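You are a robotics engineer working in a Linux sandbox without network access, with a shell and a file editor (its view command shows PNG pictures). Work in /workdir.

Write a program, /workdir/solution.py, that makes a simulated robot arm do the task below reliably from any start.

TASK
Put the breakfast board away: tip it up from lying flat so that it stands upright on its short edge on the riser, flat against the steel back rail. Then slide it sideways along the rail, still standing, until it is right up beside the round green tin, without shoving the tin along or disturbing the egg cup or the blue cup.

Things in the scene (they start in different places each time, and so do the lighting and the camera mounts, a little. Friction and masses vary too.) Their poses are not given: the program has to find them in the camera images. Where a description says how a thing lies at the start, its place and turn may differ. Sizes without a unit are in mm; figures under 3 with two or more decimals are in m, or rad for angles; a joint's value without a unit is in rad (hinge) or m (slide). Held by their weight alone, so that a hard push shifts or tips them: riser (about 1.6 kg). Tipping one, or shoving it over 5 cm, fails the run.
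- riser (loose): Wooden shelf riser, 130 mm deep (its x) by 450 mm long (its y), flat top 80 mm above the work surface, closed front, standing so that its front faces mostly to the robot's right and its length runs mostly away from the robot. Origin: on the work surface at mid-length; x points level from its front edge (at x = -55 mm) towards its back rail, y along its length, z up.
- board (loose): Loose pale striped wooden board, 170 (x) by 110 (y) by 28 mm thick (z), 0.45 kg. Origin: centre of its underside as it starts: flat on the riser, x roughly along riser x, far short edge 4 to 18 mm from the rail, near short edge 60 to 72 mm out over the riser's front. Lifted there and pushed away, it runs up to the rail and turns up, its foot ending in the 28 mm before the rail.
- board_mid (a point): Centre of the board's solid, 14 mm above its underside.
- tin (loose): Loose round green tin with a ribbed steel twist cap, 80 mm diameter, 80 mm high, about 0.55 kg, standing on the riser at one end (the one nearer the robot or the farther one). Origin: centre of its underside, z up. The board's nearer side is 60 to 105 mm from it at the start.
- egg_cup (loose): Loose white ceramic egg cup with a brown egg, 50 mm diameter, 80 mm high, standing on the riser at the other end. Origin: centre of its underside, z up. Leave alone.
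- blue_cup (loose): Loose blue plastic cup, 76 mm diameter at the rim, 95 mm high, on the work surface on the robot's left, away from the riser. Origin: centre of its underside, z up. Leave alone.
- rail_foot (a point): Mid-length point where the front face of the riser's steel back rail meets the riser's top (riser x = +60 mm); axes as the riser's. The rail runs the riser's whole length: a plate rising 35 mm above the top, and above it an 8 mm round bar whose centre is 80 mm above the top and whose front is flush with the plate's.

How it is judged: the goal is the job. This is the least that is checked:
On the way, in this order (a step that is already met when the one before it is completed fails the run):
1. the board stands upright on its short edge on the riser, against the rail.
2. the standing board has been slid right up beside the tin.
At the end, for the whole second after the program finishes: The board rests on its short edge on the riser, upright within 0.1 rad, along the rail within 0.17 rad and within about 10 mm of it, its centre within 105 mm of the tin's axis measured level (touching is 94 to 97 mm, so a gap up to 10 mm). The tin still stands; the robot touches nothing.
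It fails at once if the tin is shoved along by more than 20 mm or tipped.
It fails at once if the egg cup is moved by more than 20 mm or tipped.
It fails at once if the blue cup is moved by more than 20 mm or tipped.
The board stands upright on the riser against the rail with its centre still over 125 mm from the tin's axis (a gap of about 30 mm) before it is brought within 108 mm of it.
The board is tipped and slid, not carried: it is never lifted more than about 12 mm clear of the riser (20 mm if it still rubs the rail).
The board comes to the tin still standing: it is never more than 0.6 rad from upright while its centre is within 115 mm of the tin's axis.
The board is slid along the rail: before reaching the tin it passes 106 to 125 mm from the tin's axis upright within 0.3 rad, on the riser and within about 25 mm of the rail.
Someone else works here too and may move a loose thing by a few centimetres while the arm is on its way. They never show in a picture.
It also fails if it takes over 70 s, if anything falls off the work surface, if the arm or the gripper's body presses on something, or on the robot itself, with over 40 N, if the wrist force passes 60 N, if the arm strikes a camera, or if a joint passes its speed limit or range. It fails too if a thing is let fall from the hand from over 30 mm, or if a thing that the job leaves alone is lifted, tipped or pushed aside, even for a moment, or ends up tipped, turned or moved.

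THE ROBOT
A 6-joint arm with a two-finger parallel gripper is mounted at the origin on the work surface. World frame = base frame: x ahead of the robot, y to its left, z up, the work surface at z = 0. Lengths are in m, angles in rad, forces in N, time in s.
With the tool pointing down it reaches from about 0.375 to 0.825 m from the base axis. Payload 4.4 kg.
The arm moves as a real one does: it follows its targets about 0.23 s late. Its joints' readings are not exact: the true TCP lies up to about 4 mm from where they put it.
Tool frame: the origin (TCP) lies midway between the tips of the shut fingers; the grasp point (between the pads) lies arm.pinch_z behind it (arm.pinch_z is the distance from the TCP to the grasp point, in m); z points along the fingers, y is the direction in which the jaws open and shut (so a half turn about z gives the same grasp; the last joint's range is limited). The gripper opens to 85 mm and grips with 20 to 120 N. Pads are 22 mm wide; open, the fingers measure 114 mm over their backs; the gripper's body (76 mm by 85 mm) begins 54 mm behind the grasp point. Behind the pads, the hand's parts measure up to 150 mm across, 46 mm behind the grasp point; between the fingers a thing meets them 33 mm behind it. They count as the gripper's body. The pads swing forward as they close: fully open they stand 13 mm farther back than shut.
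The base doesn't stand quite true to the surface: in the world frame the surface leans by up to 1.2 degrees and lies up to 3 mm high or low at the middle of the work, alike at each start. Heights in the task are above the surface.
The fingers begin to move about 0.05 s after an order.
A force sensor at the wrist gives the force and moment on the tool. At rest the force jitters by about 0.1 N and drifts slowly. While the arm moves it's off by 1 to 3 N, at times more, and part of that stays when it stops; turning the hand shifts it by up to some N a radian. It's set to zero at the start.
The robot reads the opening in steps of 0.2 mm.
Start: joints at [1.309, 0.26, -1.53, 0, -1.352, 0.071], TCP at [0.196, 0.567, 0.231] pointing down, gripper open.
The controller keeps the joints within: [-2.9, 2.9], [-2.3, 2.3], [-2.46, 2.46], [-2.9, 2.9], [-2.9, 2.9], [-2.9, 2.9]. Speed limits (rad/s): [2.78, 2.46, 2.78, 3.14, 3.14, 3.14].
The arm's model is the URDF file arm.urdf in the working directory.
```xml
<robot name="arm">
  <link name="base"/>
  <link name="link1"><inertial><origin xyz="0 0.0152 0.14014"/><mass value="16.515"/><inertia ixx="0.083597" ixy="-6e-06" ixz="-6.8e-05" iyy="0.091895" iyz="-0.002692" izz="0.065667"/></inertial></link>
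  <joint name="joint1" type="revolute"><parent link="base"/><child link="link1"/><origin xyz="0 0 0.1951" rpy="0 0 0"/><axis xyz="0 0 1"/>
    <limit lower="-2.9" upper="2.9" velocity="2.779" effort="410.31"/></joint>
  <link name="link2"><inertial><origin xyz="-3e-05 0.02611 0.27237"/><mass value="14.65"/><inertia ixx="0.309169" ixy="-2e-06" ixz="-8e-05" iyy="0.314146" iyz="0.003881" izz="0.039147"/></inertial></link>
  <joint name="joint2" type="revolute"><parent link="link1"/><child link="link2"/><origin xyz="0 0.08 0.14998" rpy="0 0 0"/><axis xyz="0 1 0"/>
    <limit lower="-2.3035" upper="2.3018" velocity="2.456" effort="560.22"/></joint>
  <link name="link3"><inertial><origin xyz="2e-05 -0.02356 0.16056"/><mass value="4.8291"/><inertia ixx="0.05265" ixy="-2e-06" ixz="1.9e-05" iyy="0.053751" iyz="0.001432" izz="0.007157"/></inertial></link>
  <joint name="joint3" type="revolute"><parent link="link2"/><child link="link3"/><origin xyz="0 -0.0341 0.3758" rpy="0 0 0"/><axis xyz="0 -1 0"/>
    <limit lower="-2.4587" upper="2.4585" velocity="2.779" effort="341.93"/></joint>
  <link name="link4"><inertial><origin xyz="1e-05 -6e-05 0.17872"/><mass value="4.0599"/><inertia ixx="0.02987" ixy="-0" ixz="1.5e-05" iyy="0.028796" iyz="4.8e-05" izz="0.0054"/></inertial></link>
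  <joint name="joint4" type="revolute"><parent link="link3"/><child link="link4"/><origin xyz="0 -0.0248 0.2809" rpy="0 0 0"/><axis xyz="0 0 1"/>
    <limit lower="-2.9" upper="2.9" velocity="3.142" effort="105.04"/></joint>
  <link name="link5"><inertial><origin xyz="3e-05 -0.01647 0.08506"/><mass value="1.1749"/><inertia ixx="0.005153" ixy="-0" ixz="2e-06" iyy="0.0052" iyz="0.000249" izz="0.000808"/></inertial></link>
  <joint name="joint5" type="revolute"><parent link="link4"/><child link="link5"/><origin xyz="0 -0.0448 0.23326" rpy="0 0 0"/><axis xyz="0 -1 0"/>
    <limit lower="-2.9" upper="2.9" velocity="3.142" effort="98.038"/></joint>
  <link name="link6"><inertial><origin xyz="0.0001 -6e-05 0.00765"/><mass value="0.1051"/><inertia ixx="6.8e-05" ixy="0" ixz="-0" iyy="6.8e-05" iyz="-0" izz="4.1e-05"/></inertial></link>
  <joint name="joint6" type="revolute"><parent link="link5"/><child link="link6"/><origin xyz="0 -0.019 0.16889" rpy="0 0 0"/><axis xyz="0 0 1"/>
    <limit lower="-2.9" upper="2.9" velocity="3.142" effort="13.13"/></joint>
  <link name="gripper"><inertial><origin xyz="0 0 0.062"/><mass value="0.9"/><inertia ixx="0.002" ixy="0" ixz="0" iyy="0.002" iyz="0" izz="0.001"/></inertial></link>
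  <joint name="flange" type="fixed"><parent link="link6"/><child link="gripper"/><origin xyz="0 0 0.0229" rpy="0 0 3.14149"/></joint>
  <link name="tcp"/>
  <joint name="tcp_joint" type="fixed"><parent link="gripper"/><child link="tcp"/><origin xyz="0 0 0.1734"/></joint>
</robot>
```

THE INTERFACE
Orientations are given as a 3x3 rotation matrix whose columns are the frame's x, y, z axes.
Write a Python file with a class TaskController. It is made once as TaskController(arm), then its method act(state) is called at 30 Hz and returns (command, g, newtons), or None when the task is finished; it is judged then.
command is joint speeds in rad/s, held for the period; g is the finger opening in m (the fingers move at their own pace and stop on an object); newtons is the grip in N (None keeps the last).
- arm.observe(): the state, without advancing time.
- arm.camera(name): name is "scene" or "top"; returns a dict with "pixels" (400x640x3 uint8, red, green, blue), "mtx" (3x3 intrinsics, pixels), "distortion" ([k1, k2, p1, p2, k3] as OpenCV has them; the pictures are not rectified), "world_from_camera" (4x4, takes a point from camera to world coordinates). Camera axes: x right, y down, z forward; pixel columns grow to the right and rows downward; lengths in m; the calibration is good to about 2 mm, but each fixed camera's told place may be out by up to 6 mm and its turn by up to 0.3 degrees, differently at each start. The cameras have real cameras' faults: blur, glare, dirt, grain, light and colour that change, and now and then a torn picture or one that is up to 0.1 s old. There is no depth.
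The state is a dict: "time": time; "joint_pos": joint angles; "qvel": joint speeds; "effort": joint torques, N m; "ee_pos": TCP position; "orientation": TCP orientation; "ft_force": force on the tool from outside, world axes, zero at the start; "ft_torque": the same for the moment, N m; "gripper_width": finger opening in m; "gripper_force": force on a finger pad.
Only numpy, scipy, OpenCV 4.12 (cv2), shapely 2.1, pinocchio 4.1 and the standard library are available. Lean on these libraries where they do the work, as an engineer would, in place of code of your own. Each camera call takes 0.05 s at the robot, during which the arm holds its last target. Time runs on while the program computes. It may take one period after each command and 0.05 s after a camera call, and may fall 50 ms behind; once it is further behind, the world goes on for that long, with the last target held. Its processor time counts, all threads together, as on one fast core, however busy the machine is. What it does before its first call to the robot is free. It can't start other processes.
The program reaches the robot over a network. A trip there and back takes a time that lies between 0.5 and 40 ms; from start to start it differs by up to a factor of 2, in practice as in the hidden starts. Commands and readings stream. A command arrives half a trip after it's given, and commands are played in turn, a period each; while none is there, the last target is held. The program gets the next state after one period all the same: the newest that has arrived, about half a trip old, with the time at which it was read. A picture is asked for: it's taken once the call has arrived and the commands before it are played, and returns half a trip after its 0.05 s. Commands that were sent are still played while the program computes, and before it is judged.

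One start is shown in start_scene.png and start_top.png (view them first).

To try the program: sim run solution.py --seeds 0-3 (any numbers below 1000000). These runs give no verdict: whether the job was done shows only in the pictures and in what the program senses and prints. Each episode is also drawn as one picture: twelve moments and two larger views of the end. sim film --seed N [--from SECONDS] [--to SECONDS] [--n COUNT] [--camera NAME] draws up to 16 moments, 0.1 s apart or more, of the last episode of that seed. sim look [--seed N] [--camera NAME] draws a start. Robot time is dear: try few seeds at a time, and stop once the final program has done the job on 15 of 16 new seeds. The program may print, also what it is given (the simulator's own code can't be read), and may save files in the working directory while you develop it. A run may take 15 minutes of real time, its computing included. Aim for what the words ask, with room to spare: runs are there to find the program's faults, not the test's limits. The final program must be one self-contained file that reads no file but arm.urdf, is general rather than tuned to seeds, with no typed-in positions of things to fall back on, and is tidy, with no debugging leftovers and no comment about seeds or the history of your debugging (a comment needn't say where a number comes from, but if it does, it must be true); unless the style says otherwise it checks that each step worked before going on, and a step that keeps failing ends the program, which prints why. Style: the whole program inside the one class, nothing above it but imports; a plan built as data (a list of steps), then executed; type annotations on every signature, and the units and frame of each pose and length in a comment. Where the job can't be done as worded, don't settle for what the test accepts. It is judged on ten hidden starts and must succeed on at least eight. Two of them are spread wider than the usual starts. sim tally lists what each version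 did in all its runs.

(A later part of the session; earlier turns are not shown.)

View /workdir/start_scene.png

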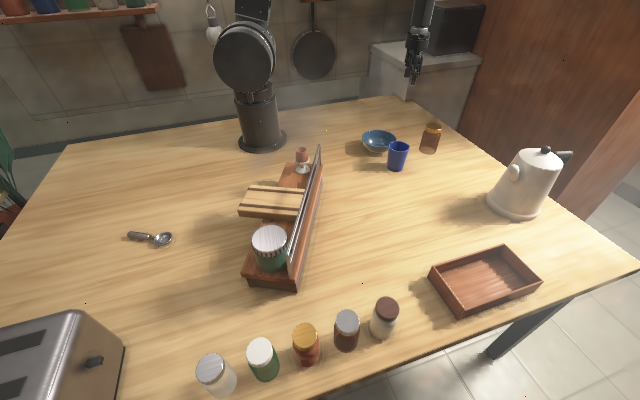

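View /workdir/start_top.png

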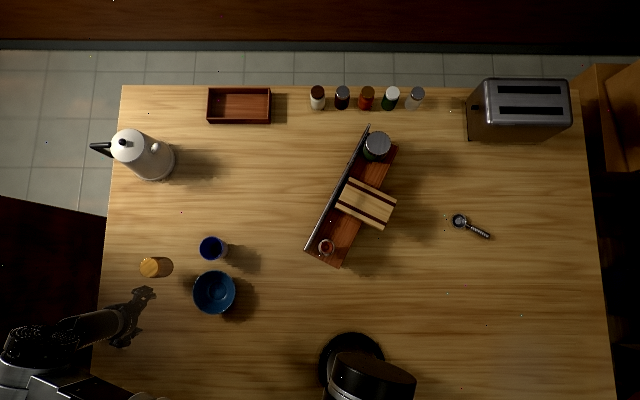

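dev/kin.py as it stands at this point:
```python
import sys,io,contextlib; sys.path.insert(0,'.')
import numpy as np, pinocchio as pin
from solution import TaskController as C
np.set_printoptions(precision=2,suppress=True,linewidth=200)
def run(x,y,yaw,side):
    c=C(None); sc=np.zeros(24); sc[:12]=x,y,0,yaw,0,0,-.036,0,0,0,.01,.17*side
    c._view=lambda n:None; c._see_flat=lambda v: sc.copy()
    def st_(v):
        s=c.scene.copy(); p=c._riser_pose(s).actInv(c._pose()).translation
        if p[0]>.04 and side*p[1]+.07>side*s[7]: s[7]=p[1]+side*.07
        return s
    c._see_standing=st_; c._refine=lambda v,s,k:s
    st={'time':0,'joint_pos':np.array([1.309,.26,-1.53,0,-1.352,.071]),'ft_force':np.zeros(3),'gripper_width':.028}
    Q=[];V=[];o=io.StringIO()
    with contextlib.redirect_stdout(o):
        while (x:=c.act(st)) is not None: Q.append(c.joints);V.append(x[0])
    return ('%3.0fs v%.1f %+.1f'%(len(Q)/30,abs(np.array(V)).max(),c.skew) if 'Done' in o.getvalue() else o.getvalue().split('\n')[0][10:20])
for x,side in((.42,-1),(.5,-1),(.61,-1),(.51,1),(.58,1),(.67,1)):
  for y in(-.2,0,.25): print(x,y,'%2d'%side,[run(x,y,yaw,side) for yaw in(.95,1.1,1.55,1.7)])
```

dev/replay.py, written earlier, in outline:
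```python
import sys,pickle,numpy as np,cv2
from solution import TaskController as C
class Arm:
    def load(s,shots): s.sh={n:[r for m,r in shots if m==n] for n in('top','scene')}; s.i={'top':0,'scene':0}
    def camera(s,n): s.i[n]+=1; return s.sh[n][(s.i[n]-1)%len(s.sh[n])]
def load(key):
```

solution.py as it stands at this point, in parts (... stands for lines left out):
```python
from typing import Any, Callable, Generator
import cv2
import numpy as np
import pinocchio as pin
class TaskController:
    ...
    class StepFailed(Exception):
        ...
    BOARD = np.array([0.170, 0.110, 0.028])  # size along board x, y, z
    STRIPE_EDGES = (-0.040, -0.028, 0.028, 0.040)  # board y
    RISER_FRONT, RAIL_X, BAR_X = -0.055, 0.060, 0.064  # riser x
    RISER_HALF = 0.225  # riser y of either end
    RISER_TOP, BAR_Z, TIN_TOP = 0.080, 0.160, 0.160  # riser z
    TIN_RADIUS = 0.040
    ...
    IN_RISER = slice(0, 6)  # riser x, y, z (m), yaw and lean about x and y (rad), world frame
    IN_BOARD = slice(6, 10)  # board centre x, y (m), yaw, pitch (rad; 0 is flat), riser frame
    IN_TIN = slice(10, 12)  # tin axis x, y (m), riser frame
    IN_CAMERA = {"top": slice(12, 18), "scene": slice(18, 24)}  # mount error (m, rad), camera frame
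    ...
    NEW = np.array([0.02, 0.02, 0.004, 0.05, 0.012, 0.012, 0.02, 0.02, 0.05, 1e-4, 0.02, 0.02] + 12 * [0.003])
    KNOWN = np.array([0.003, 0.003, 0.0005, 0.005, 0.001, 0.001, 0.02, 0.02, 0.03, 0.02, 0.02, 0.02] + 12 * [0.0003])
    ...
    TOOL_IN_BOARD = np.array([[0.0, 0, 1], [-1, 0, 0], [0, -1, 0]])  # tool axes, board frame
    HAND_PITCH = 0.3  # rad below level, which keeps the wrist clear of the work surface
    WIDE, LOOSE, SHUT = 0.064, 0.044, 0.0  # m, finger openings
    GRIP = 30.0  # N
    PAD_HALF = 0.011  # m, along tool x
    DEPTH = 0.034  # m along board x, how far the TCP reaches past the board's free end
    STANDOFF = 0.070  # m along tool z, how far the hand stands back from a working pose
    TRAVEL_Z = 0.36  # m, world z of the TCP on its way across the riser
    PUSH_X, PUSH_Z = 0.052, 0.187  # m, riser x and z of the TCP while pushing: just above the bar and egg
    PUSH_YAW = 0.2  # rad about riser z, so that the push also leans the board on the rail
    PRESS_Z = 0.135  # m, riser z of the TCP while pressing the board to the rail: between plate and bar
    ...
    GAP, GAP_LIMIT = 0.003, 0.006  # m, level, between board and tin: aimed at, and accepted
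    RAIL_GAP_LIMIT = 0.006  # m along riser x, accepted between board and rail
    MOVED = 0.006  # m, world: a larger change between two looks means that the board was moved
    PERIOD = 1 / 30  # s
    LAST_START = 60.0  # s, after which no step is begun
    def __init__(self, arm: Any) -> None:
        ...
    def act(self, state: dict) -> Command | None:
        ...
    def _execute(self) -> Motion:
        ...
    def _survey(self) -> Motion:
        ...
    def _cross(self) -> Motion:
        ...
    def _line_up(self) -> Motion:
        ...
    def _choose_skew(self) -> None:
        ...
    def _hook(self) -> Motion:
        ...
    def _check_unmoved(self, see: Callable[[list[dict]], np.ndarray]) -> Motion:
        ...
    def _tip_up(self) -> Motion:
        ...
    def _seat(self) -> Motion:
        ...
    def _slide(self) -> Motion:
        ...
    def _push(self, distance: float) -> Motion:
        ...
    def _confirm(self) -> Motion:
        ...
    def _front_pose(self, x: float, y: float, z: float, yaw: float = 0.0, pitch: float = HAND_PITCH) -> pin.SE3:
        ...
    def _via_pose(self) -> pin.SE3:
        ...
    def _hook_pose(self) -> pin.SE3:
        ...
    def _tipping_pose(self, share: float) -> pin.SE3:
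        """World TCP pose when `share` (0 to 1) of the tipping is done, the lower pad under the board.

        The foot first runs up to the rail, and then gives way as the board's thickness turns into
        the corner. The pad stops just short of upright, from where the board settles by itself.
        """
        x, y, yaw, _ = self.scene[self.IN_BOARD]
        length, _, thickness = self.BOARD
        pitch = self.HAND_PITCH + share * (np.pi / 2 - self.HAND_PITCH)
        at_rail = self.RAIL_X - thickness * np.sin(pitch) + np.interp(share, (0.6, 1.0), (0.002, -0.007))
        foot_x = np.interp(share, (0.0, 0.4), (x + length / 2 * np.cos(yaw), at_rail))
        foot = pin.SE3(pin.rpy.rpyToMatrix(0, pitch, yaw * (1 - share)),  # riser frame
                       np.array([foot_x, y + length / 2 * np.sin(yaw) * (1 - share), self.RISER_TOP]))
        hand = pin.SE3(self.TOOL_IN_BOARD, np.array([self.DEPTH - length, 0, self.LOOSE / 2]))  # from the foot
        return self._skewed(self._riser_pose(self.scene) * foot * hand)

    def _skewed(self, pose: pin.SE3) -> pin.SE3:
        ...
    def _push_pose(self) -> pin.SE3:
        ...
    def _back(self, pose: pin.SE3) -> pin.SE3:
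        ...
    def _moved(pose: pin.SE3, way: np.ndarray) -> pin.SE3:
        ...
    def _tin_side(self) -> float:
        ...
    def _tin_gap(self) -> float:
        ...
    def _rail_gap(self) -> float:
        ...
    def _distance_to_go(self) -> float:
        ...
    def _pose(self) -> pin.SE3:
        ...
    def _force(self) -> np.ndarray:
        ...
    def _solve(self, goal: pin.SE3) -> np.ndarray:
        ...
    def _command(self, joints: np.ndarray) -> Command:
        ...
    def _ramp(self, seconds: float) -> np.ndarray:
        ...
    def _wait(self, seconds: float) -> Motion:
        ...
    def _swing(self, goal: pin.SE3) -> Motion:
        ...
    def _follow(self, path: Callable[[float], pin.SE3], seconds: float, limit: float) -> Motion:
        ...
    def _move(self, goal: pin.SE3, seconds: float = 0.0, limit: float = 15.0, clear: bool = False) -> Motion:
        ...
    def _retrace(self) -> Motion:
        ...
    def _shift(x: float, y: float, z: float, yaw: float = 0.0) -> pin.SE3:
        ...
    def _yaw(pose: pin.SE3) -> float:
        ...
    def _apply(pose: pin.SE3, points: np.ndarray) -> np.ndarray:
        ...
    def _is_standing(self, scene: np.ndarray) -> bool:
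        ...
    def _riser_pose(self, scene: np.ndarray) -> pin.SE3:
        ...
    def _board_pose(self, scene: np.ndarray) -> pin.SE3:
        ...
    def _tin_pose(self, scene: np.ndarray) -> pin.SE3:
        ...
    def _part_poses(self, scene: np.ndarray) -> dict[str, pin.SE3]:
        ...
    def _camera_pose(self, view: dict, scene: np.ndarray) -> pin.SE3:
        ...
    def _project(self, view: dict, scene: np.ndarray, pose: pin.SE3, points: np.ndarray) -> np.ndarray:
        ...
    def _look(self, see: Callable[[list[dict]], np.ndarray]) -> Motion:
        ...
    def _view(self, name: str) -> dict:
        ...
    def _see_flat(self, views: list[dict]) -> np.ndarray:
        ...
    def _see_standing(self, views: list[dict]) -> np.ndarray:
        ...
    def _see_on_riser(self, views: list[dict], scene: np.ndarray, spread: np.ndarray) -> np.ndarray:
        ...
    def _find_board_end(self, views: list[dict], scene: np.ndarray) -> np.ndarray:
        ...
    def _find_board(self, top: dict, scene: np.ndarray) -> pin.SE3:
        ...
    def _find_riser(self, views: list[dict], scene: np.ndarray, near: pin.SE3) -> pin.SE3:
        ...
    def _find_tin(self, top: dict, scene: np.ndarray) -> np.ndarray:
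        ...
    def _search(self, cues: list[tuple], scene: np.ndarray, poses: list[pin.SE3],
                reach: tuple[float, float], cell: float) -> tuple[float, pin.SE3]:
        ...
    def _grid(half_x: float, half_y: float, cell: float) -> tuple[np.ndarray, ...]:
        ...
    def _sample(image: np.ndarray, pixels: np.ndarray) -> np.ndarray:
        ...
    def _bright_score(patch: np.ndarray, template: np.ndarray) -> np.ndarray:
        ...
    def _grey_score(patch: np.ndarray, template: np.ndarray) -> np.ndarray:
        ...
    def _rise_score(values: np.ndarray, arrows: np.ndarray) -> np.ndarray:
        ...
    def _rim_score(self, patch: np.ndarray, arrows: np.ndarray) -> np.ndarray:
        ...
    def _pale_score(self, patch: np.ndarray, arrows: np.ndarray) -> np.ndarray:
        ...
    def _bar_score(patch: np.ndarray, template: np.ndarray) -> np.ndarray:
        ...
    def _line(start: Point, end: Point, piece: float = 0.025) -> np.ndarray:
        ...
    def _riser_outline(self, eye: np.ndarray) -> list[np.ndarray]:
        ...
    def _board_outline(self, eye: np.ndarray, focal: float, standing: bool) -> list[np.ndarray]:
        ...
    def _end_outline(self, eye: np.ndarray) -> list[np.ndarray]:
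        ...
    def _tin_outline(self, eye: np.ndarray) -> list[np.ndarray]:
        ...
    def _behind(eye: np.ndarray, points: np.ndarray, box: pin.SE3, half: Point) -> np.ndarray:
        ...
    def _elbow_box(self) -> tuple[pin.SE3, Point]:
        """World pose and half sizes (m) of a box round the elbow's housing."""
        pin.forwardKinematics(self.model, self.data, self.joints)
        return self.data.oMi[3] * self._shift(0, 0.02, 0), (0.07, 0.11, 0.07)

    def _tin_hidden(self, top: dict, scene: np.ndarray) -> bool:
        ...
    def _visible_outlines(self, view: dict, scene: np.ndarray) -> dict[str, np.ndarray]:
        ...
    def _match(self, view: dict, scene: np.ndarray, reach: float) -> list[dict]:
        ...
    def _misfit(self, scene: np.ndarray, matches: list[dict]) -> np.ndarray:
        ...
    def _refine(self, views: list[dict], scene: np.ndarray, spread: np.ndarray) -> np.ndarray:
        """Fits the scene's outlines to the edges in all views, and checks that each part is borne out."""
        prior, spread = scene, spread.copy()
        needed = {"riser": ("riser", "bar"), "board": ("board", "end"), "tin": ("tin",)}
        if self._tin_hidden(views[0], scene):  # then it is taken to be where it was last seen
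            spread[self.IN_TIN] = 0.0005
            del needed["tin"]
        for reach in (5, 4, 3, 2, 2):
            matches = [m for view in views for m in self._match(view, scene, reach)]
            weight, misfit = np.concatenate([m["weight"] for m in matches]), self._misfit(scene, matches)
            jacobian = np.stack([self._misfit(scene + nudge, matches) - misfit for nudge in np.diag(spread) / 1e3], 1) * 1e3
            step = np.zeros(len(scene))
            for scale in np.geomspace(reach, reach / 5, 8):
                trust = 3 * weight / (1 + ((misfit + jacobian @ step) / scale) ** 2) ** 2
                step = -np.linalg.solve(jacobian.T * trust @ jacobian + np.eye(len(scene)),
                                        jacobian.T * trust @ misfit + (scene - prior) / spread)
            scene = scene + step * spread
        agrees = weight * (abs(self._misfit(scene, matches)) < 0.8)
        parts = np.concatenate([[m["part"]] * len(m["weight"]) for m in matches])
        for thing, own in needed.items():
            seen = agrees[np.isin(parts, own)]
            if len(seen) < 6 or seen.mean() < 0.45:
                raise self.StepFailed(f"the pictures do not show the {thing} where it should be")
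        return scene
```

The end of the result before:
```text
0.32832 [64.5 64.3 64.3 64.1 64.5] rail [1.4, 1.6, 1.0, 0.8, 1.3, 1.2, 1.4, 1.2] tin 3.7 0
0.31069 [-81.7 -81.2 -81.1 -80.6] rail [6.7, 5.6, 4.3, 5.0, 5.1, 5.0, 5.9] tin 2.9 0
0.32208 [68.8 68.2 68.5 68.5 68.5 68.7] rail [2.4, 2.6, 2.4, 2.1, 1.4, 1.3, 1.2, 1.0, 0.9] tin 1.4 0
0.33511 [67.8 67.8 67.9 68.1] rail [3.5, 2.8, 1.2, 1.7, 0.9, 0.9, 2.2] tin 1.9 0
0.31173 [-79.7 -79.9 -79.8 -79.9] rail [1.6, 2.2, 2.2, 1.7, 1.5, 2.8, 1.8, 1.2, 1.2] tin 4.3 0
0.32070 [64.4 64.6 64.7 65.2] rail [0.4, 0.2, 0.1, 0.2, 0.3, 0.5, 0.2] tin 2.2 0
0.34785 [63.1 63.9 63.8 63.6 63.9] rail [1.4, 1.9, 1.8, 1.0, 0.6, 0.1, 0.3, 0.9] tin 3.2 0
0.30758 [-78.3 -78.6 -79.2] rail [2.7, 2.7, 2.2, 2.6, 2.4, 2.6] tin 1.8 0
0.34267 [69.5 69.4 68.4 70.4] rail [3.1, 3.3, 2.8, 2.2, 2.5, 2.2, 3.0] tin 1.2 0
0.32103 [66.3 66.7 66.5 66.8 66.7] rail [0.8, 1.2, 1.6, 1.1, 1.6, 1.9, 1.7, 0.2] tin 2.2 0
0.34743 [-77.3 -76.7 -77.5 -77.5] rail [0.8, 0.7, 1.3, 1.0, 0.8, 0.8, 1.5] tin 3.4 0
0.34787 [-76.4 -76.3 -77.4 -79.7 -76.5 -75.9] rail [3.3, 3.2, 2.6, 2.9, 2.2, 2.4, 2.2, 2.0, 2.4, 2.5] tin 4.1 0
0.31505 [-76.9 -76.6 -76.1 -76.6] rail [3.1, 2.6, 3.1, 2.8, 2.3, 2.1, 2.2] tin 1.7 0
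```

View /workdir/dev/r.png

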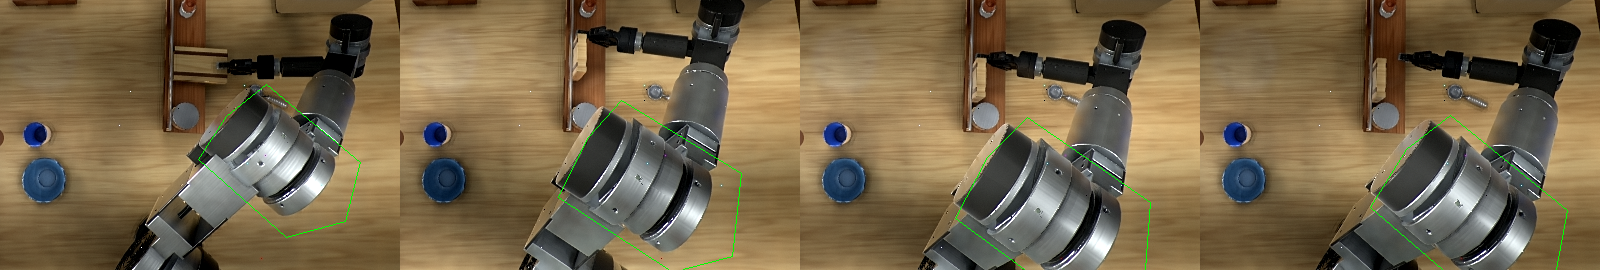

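```bash
cd /workdir; python3 - <<'E'
s=open('solution.py').read()
s=s.replace("self._shift(0, 0.02, 0), (0.07, 0.11, 0.07)","self._shift(0, 0.04, 0), (0.075, 0.10, 0.075)")
s=s.replace("            spread[self.IN_TIN] = 0.0005\n","            spread[self.IN_RISER][:2] = spread[self.IN_TIN] = 0.0003\n")
open('solution.py','w').write(s)
E
cat solution.py dev/wrap.py > dev/faultA.py; cat >> dev/faultA.py <<'E'
_W=TaskController
class TaskController(_W):
    n=0
    def _see_flat(self, v):
        r=super()._see_flat(v); self.n+=1
        if self.n<=2: r[7]+=0.03   # the first two looks are stale by 3 cm
        return r
    def _choose_skew(self): self.skew=-0.4
    def _tin_hidden(self, top, scene): return self._is_standing(scene)
E
cat solution.py dev/wrap.py | sed 's/(0.002, -0.007)/(0.002, -0.017)/' > dev/faultB.py
sim run dev/faultA.py --seeds 116 | sed 's/peaks (.*limit)//'; sim run dev/faultB.py --seeds 9 | sed 's/peaks (.*limit)//'; python3 dev/kin.py
```

```text
seed 116: ran (39.6 s, 0.55 s of it while the program computed)
  : {'wrist_N': 4.76, 'joint_speed': 0.38}
  printed:
    t0.4 [576, 14, -4, 1528, 13, -5, -35, 2, 6, 0, 11, 176] skew 0.0
    t7.4 [576, 14, -4, 1528, 14, -7, -35, 2, 5, 0, 11, 176] skew -0.4
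    t9.7 [576, 14, -4, 1528, 14, -7, -35, 28, 8, -5, 11, 177] skew -0.4
    t23.0 [576, 14, -4, 1527, 14, -7, 46, -1, 18, 1570, 11, 177] skew -0.4
    t26.4 [576, 14, -4, 1527, 14, -7, 46, 0, -4, 1560, 11, 177] skew -0.4
    t29.2 [576, 14, -4, 1527, 14, -7, 46, 41, -5, 1563, 11, 177] skew -0.4
    t31.3 [576, 14, -4, 1526, 14, -7, 46, 63, -2, 1559, 11, 177] skew -0.4
    t33.3 [576, 14, -4, 1526, 14, -7, 46, 79, -4, 1557, 11, 177] skew -0.4
    t35.0 [576, 14, -4, 1527, 14, -7, 46, 85, 5, 1564, 11, 177] skew -0.4
    t37.7 [576, 14, -4, 1527, 14, -7, 46, 85, 10, 1566, 11, 177] skew -0.4
    Done: the board stands 2.5 mm from the tin and 0.9 mm from the rail.
    log 0.34963
seed 116 drawn, picture: /workdir/pics/film_30_116.png
1 run
seed 9: ran (41.51 s, 0.5 s of it while the program computed)
  : {'wrist_N': 5.48, 'joint_speed': 0.39}
  printed:
    t0.4 [507, -74, -2, 1447, 19, -6, -34, 15, 60, 0, 10, -172] skew 0.0
    t7.5 [505, -74, -2, 1446, 19, -6, -32, 15, 63, 0, 9, -173] skew 0.0
    t9.9 [505, -74, -2, 1446, 19, -6, -32, 15, 60, 1, 10, -173] skew 0.0
    t22.9 [505, -73, -2, 1446, 19, -6, 46, 18, 5, 1570, 10, -173] skew 0.0
    t26.1 [505, -73, -2, 1445, 19, -6, 46, 18, 7, 1568, 9, -173] skew 0.0
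    t29.1 [505, -73, -2, 1447, 19, -6, 46, -20, 20, 1582, 9, -174] skew 0.0
    t31.5 [505, -73, -2, 1448, 19, -6, 47, -51, -2, 1576, 9, -173] skew 0.0
    t33.6 [505, -73, -2, 1449, 19, -6, 46, -72, 5, 1579, 9, -173] skew 0.0
    t35.2 [505, -73, -2, 1449, 19, -6, 46, -77, 3, 1577, 9, -173] skew 0.0
    t36.9 [505, -73, -2, 1449, 19, -6, 45, -82, 4, 1574, 9, -173] skew 0.0
    t39.6 [505, -73, -2, 1449, 19, -6, 46, -81, 12, 1572, 9, -172] skew 0.0
    Done: the board stands 2.4 mm from the tin and 1.2 mm from the rail.
    log 0.32103
seed 9 drawn, picture: /workdir/pics/film_31_9.png
1 run
0.42 -0.2 -1 [' 34s v1.1 +0.0', ' 34s v1.1 +0.0', ' 33s v1.1 +0.0', ' 34s v1.1 -0.2']
0.42 0 -1 [' 34s v1.1 +0.0', ' 34s v1.1 +0.0', ' 33s v1.1 +0.0', ' 33s v1.1 -0.2']
0.42 0.25 -1 ['cross the ', 'line up: t', ' 33s v1.0 +0.0', ' 33s v1.0 -0.2']
0.5 -0.2 -1 [' 34s v1.1 +0.0', ' 34s v1.1 +0.0', ' 34s v1.1 -0.2', ' 34s v1.1 -0.4']
0.5 0 -1 [' 34s v1.1 +0.0', ' 34s v1.1 +0.0', ' 33s v1.1 +0.0', ' 33s v1.1 -0.2']
0.5 0.25 -1 ['tip the bo', ' 33s v1.0 +0.0', ' 33s v1.0 +0.0', ' 33s v1.0 -0.2']
0.61 -0.2 -1 [' 34s v1.1 +0.0', ' 33s v1.1 +0.0', ' 34s v1.1 -0.4', 'line up: t']
0.61 0 -1 [' 33s v1.1 +0.0', ' 33s v1.1 +0.0', ' 33s v1.1 +0.0', ' 33s v1.0 -0.2']
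0.61 0.25 -1 [' 33s v1.0 +0.0', ' 33s v1.0 +0.0', ' 33s v1.0 +0.0', ' 33s v1.0 -0.2']
0.51 -0.2  1 [' 34s v1.1 +0.0', ' 34s v1.1 +0.0', ' 34s v1.1 -0.2', ' 34s v1.1 -0.4']
0.51 0  1 [' 34s v1.1 +0.0', ' 33s v1.1 +0.0', ' 33s v1.1 +0.0', ' 33s v1.1 -0.2']
0.51 0.25  1 ['slide it t', 'slide it t', ' 33s v1.0 +0.0', ' 33s v1.0 -0.2']
0.58 -0.2  1 [' 34s v1.1 +0.0', ' 34s v1.1 +0.0', ' 34s v1.1 -0.4', 'line up: t']
0.58 0  1 [' 33s v1.1 +0.0', ' 33s v1.1 +0.0', ' 33s v1.1 +0.0', ' 33s v1.0 -0.2']
0.58 0.25  1 [' 33s v1.1 +0.0', ' 33s v1.0 +0.0', ' 33s v1.0 +0.0', ' 33s v1.0 -0.2']
0.67 -0.2  1 [' 34s v1.1 +0.0', ' 33s v1.1 +0.0', ' 34s v1.1 -0.4', 'cross the ']
0.67 0  1 [' 33s v1.1 +0.0', ' 33s v1.1 +0.0', ' 33s v1.0 +0.0', ' 33s v1.0 -0.2']
0.67 0.25  1 [' 33s v1.0 +0.0', ' 33s v1.0 +0.0', ' 33s v1.0 +0.0', ' 33s v1.0 -0.2']
```

```bash
cd /workdir; python3 - <<'E'
s=open('solution.py').read()
s=s.replace('''            if len(seen) < 6 or seen.mean() < 0.45:
''','''            least = 0.72 if thing == "board" and not self._is_standing(scene) else 0.45  # stripes can half match
            if len(seen) < 6 or seen.mean() < least:
''')
open('solution.py','w').write(s)
E
cat > dev/neg2.py <<'E'
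import sys; sys.path.insert(0,'dev')
from replay import *
for key in "0.32832 0.31069 0.32208 0.31173 0.32070 0.34785 0.30758 0.34267 0.32103 0.34787".split():
    L=load(key)['looks']; l=L[2]; c=C(Arm()); c.arm.load(l['shots']); c.joints=l['q']; c.opening=.064; V=[c._view(n) for n in('top','scene')]; row=[]
    for dx,dy in[(0,0),(0,.012),(0,.02),(0,-.03),(0,.04),(.015,0),(-.025,0),(.03,0)]:
        s=l['init'].copy(); s[6:8]+=dx,dy
        try: r=c._refine(V,s,c.KNOWN); row.append('%4.0f'%(np.linalg.norm(r[6:8]-s[6:8])*1e3))
        except C.StepFailed: row.append(' rej')
    print(key,*row)
E
python3 dev/neg2.py
cat solution.py dev/wrap.py | sed 's/(0.002, -0.007)/(0.002, 0.001)/' > dev/faultA.py; cat >> dev/faultA.py <<'E'
_W=TaskController
class TaskController(_W):
    n=0
    def _see_flat(self, v):
        r=super()._see_flat(v); self.n+=1
        if self.n<=2: r[7]+=0.03
        return r
E
sim run dev/faultA.py --seeds 1 | sed 's/peaks (.*limit)//'
```

```text
0.32832    0  rej  rej  rej  rej    4    2    4
0.31069    0  rej  rej  rej  rej   15    6    3
0.32208    1  rej  rej  rej  rej   12   24    5
0.31173    0  rej  rej  rej  rej   15   25   13
0.32070    1  rej  rej  rej  rej   11   11    4
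0.34785    0  rej  rej  rej  rej    2    4   12
0.30758    0  rej  rej  rej  rej   15    2    3
0.34267    0  rej  rej  rej  rej    0    8    9
0.32103    0  rej  rej  rej  rej    5    6   12
0.34787    0  rej  rej  rej  rej   15   21   16
seed 1: ran (40.7 s, 1.43 s of it while the program computed)
  : {'wrist_N': 14.22, 'joint_speed': 0.36}
  printed:
    t0.4 [613, 158, -5, 1530, 12, -3, -38, -2, -15, 0, 3, 154] skew 0.0
    t7.0 [613, 158, -5, 1530, 13, -2, -38, -2, -17, 0, 3, 154] skew 0.0
      look failed the pictures do not show the board where it should be 
      look failed the pictures do not show the board where it should be 
      look failed the pictures do not show the board where it should be 
    Could not hook the free end: the pictures do not show the board where it should be.
    t13.6 [613, 158, -5, 1529, 13, -3, -38, -2, -16, 0, 2, 154] skew 0.0
    Could not line up: the board has been moved.
    t15.2 [613, 158, -4, 1530, 12, -3, -38, -2, -14, 0, 3, 154] skew 0.0
    t17.6 [613, 158, -4, 1530, 12, -3, -38, -2, -16, -1, 3, 154] skew 0.0
    Could not tip the board up: the hand met something on its way.
    Could not find the board: no flat board is in sight.
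    Could not find the board: no flat board is in sight.
    Giving up: 'find the board' failed 2 times.
    log 0.31069
seed 1 drawn, picture: /workdir/pics/film_32_1.png
1 run
```

View /workdir/pics/film_32_1.png

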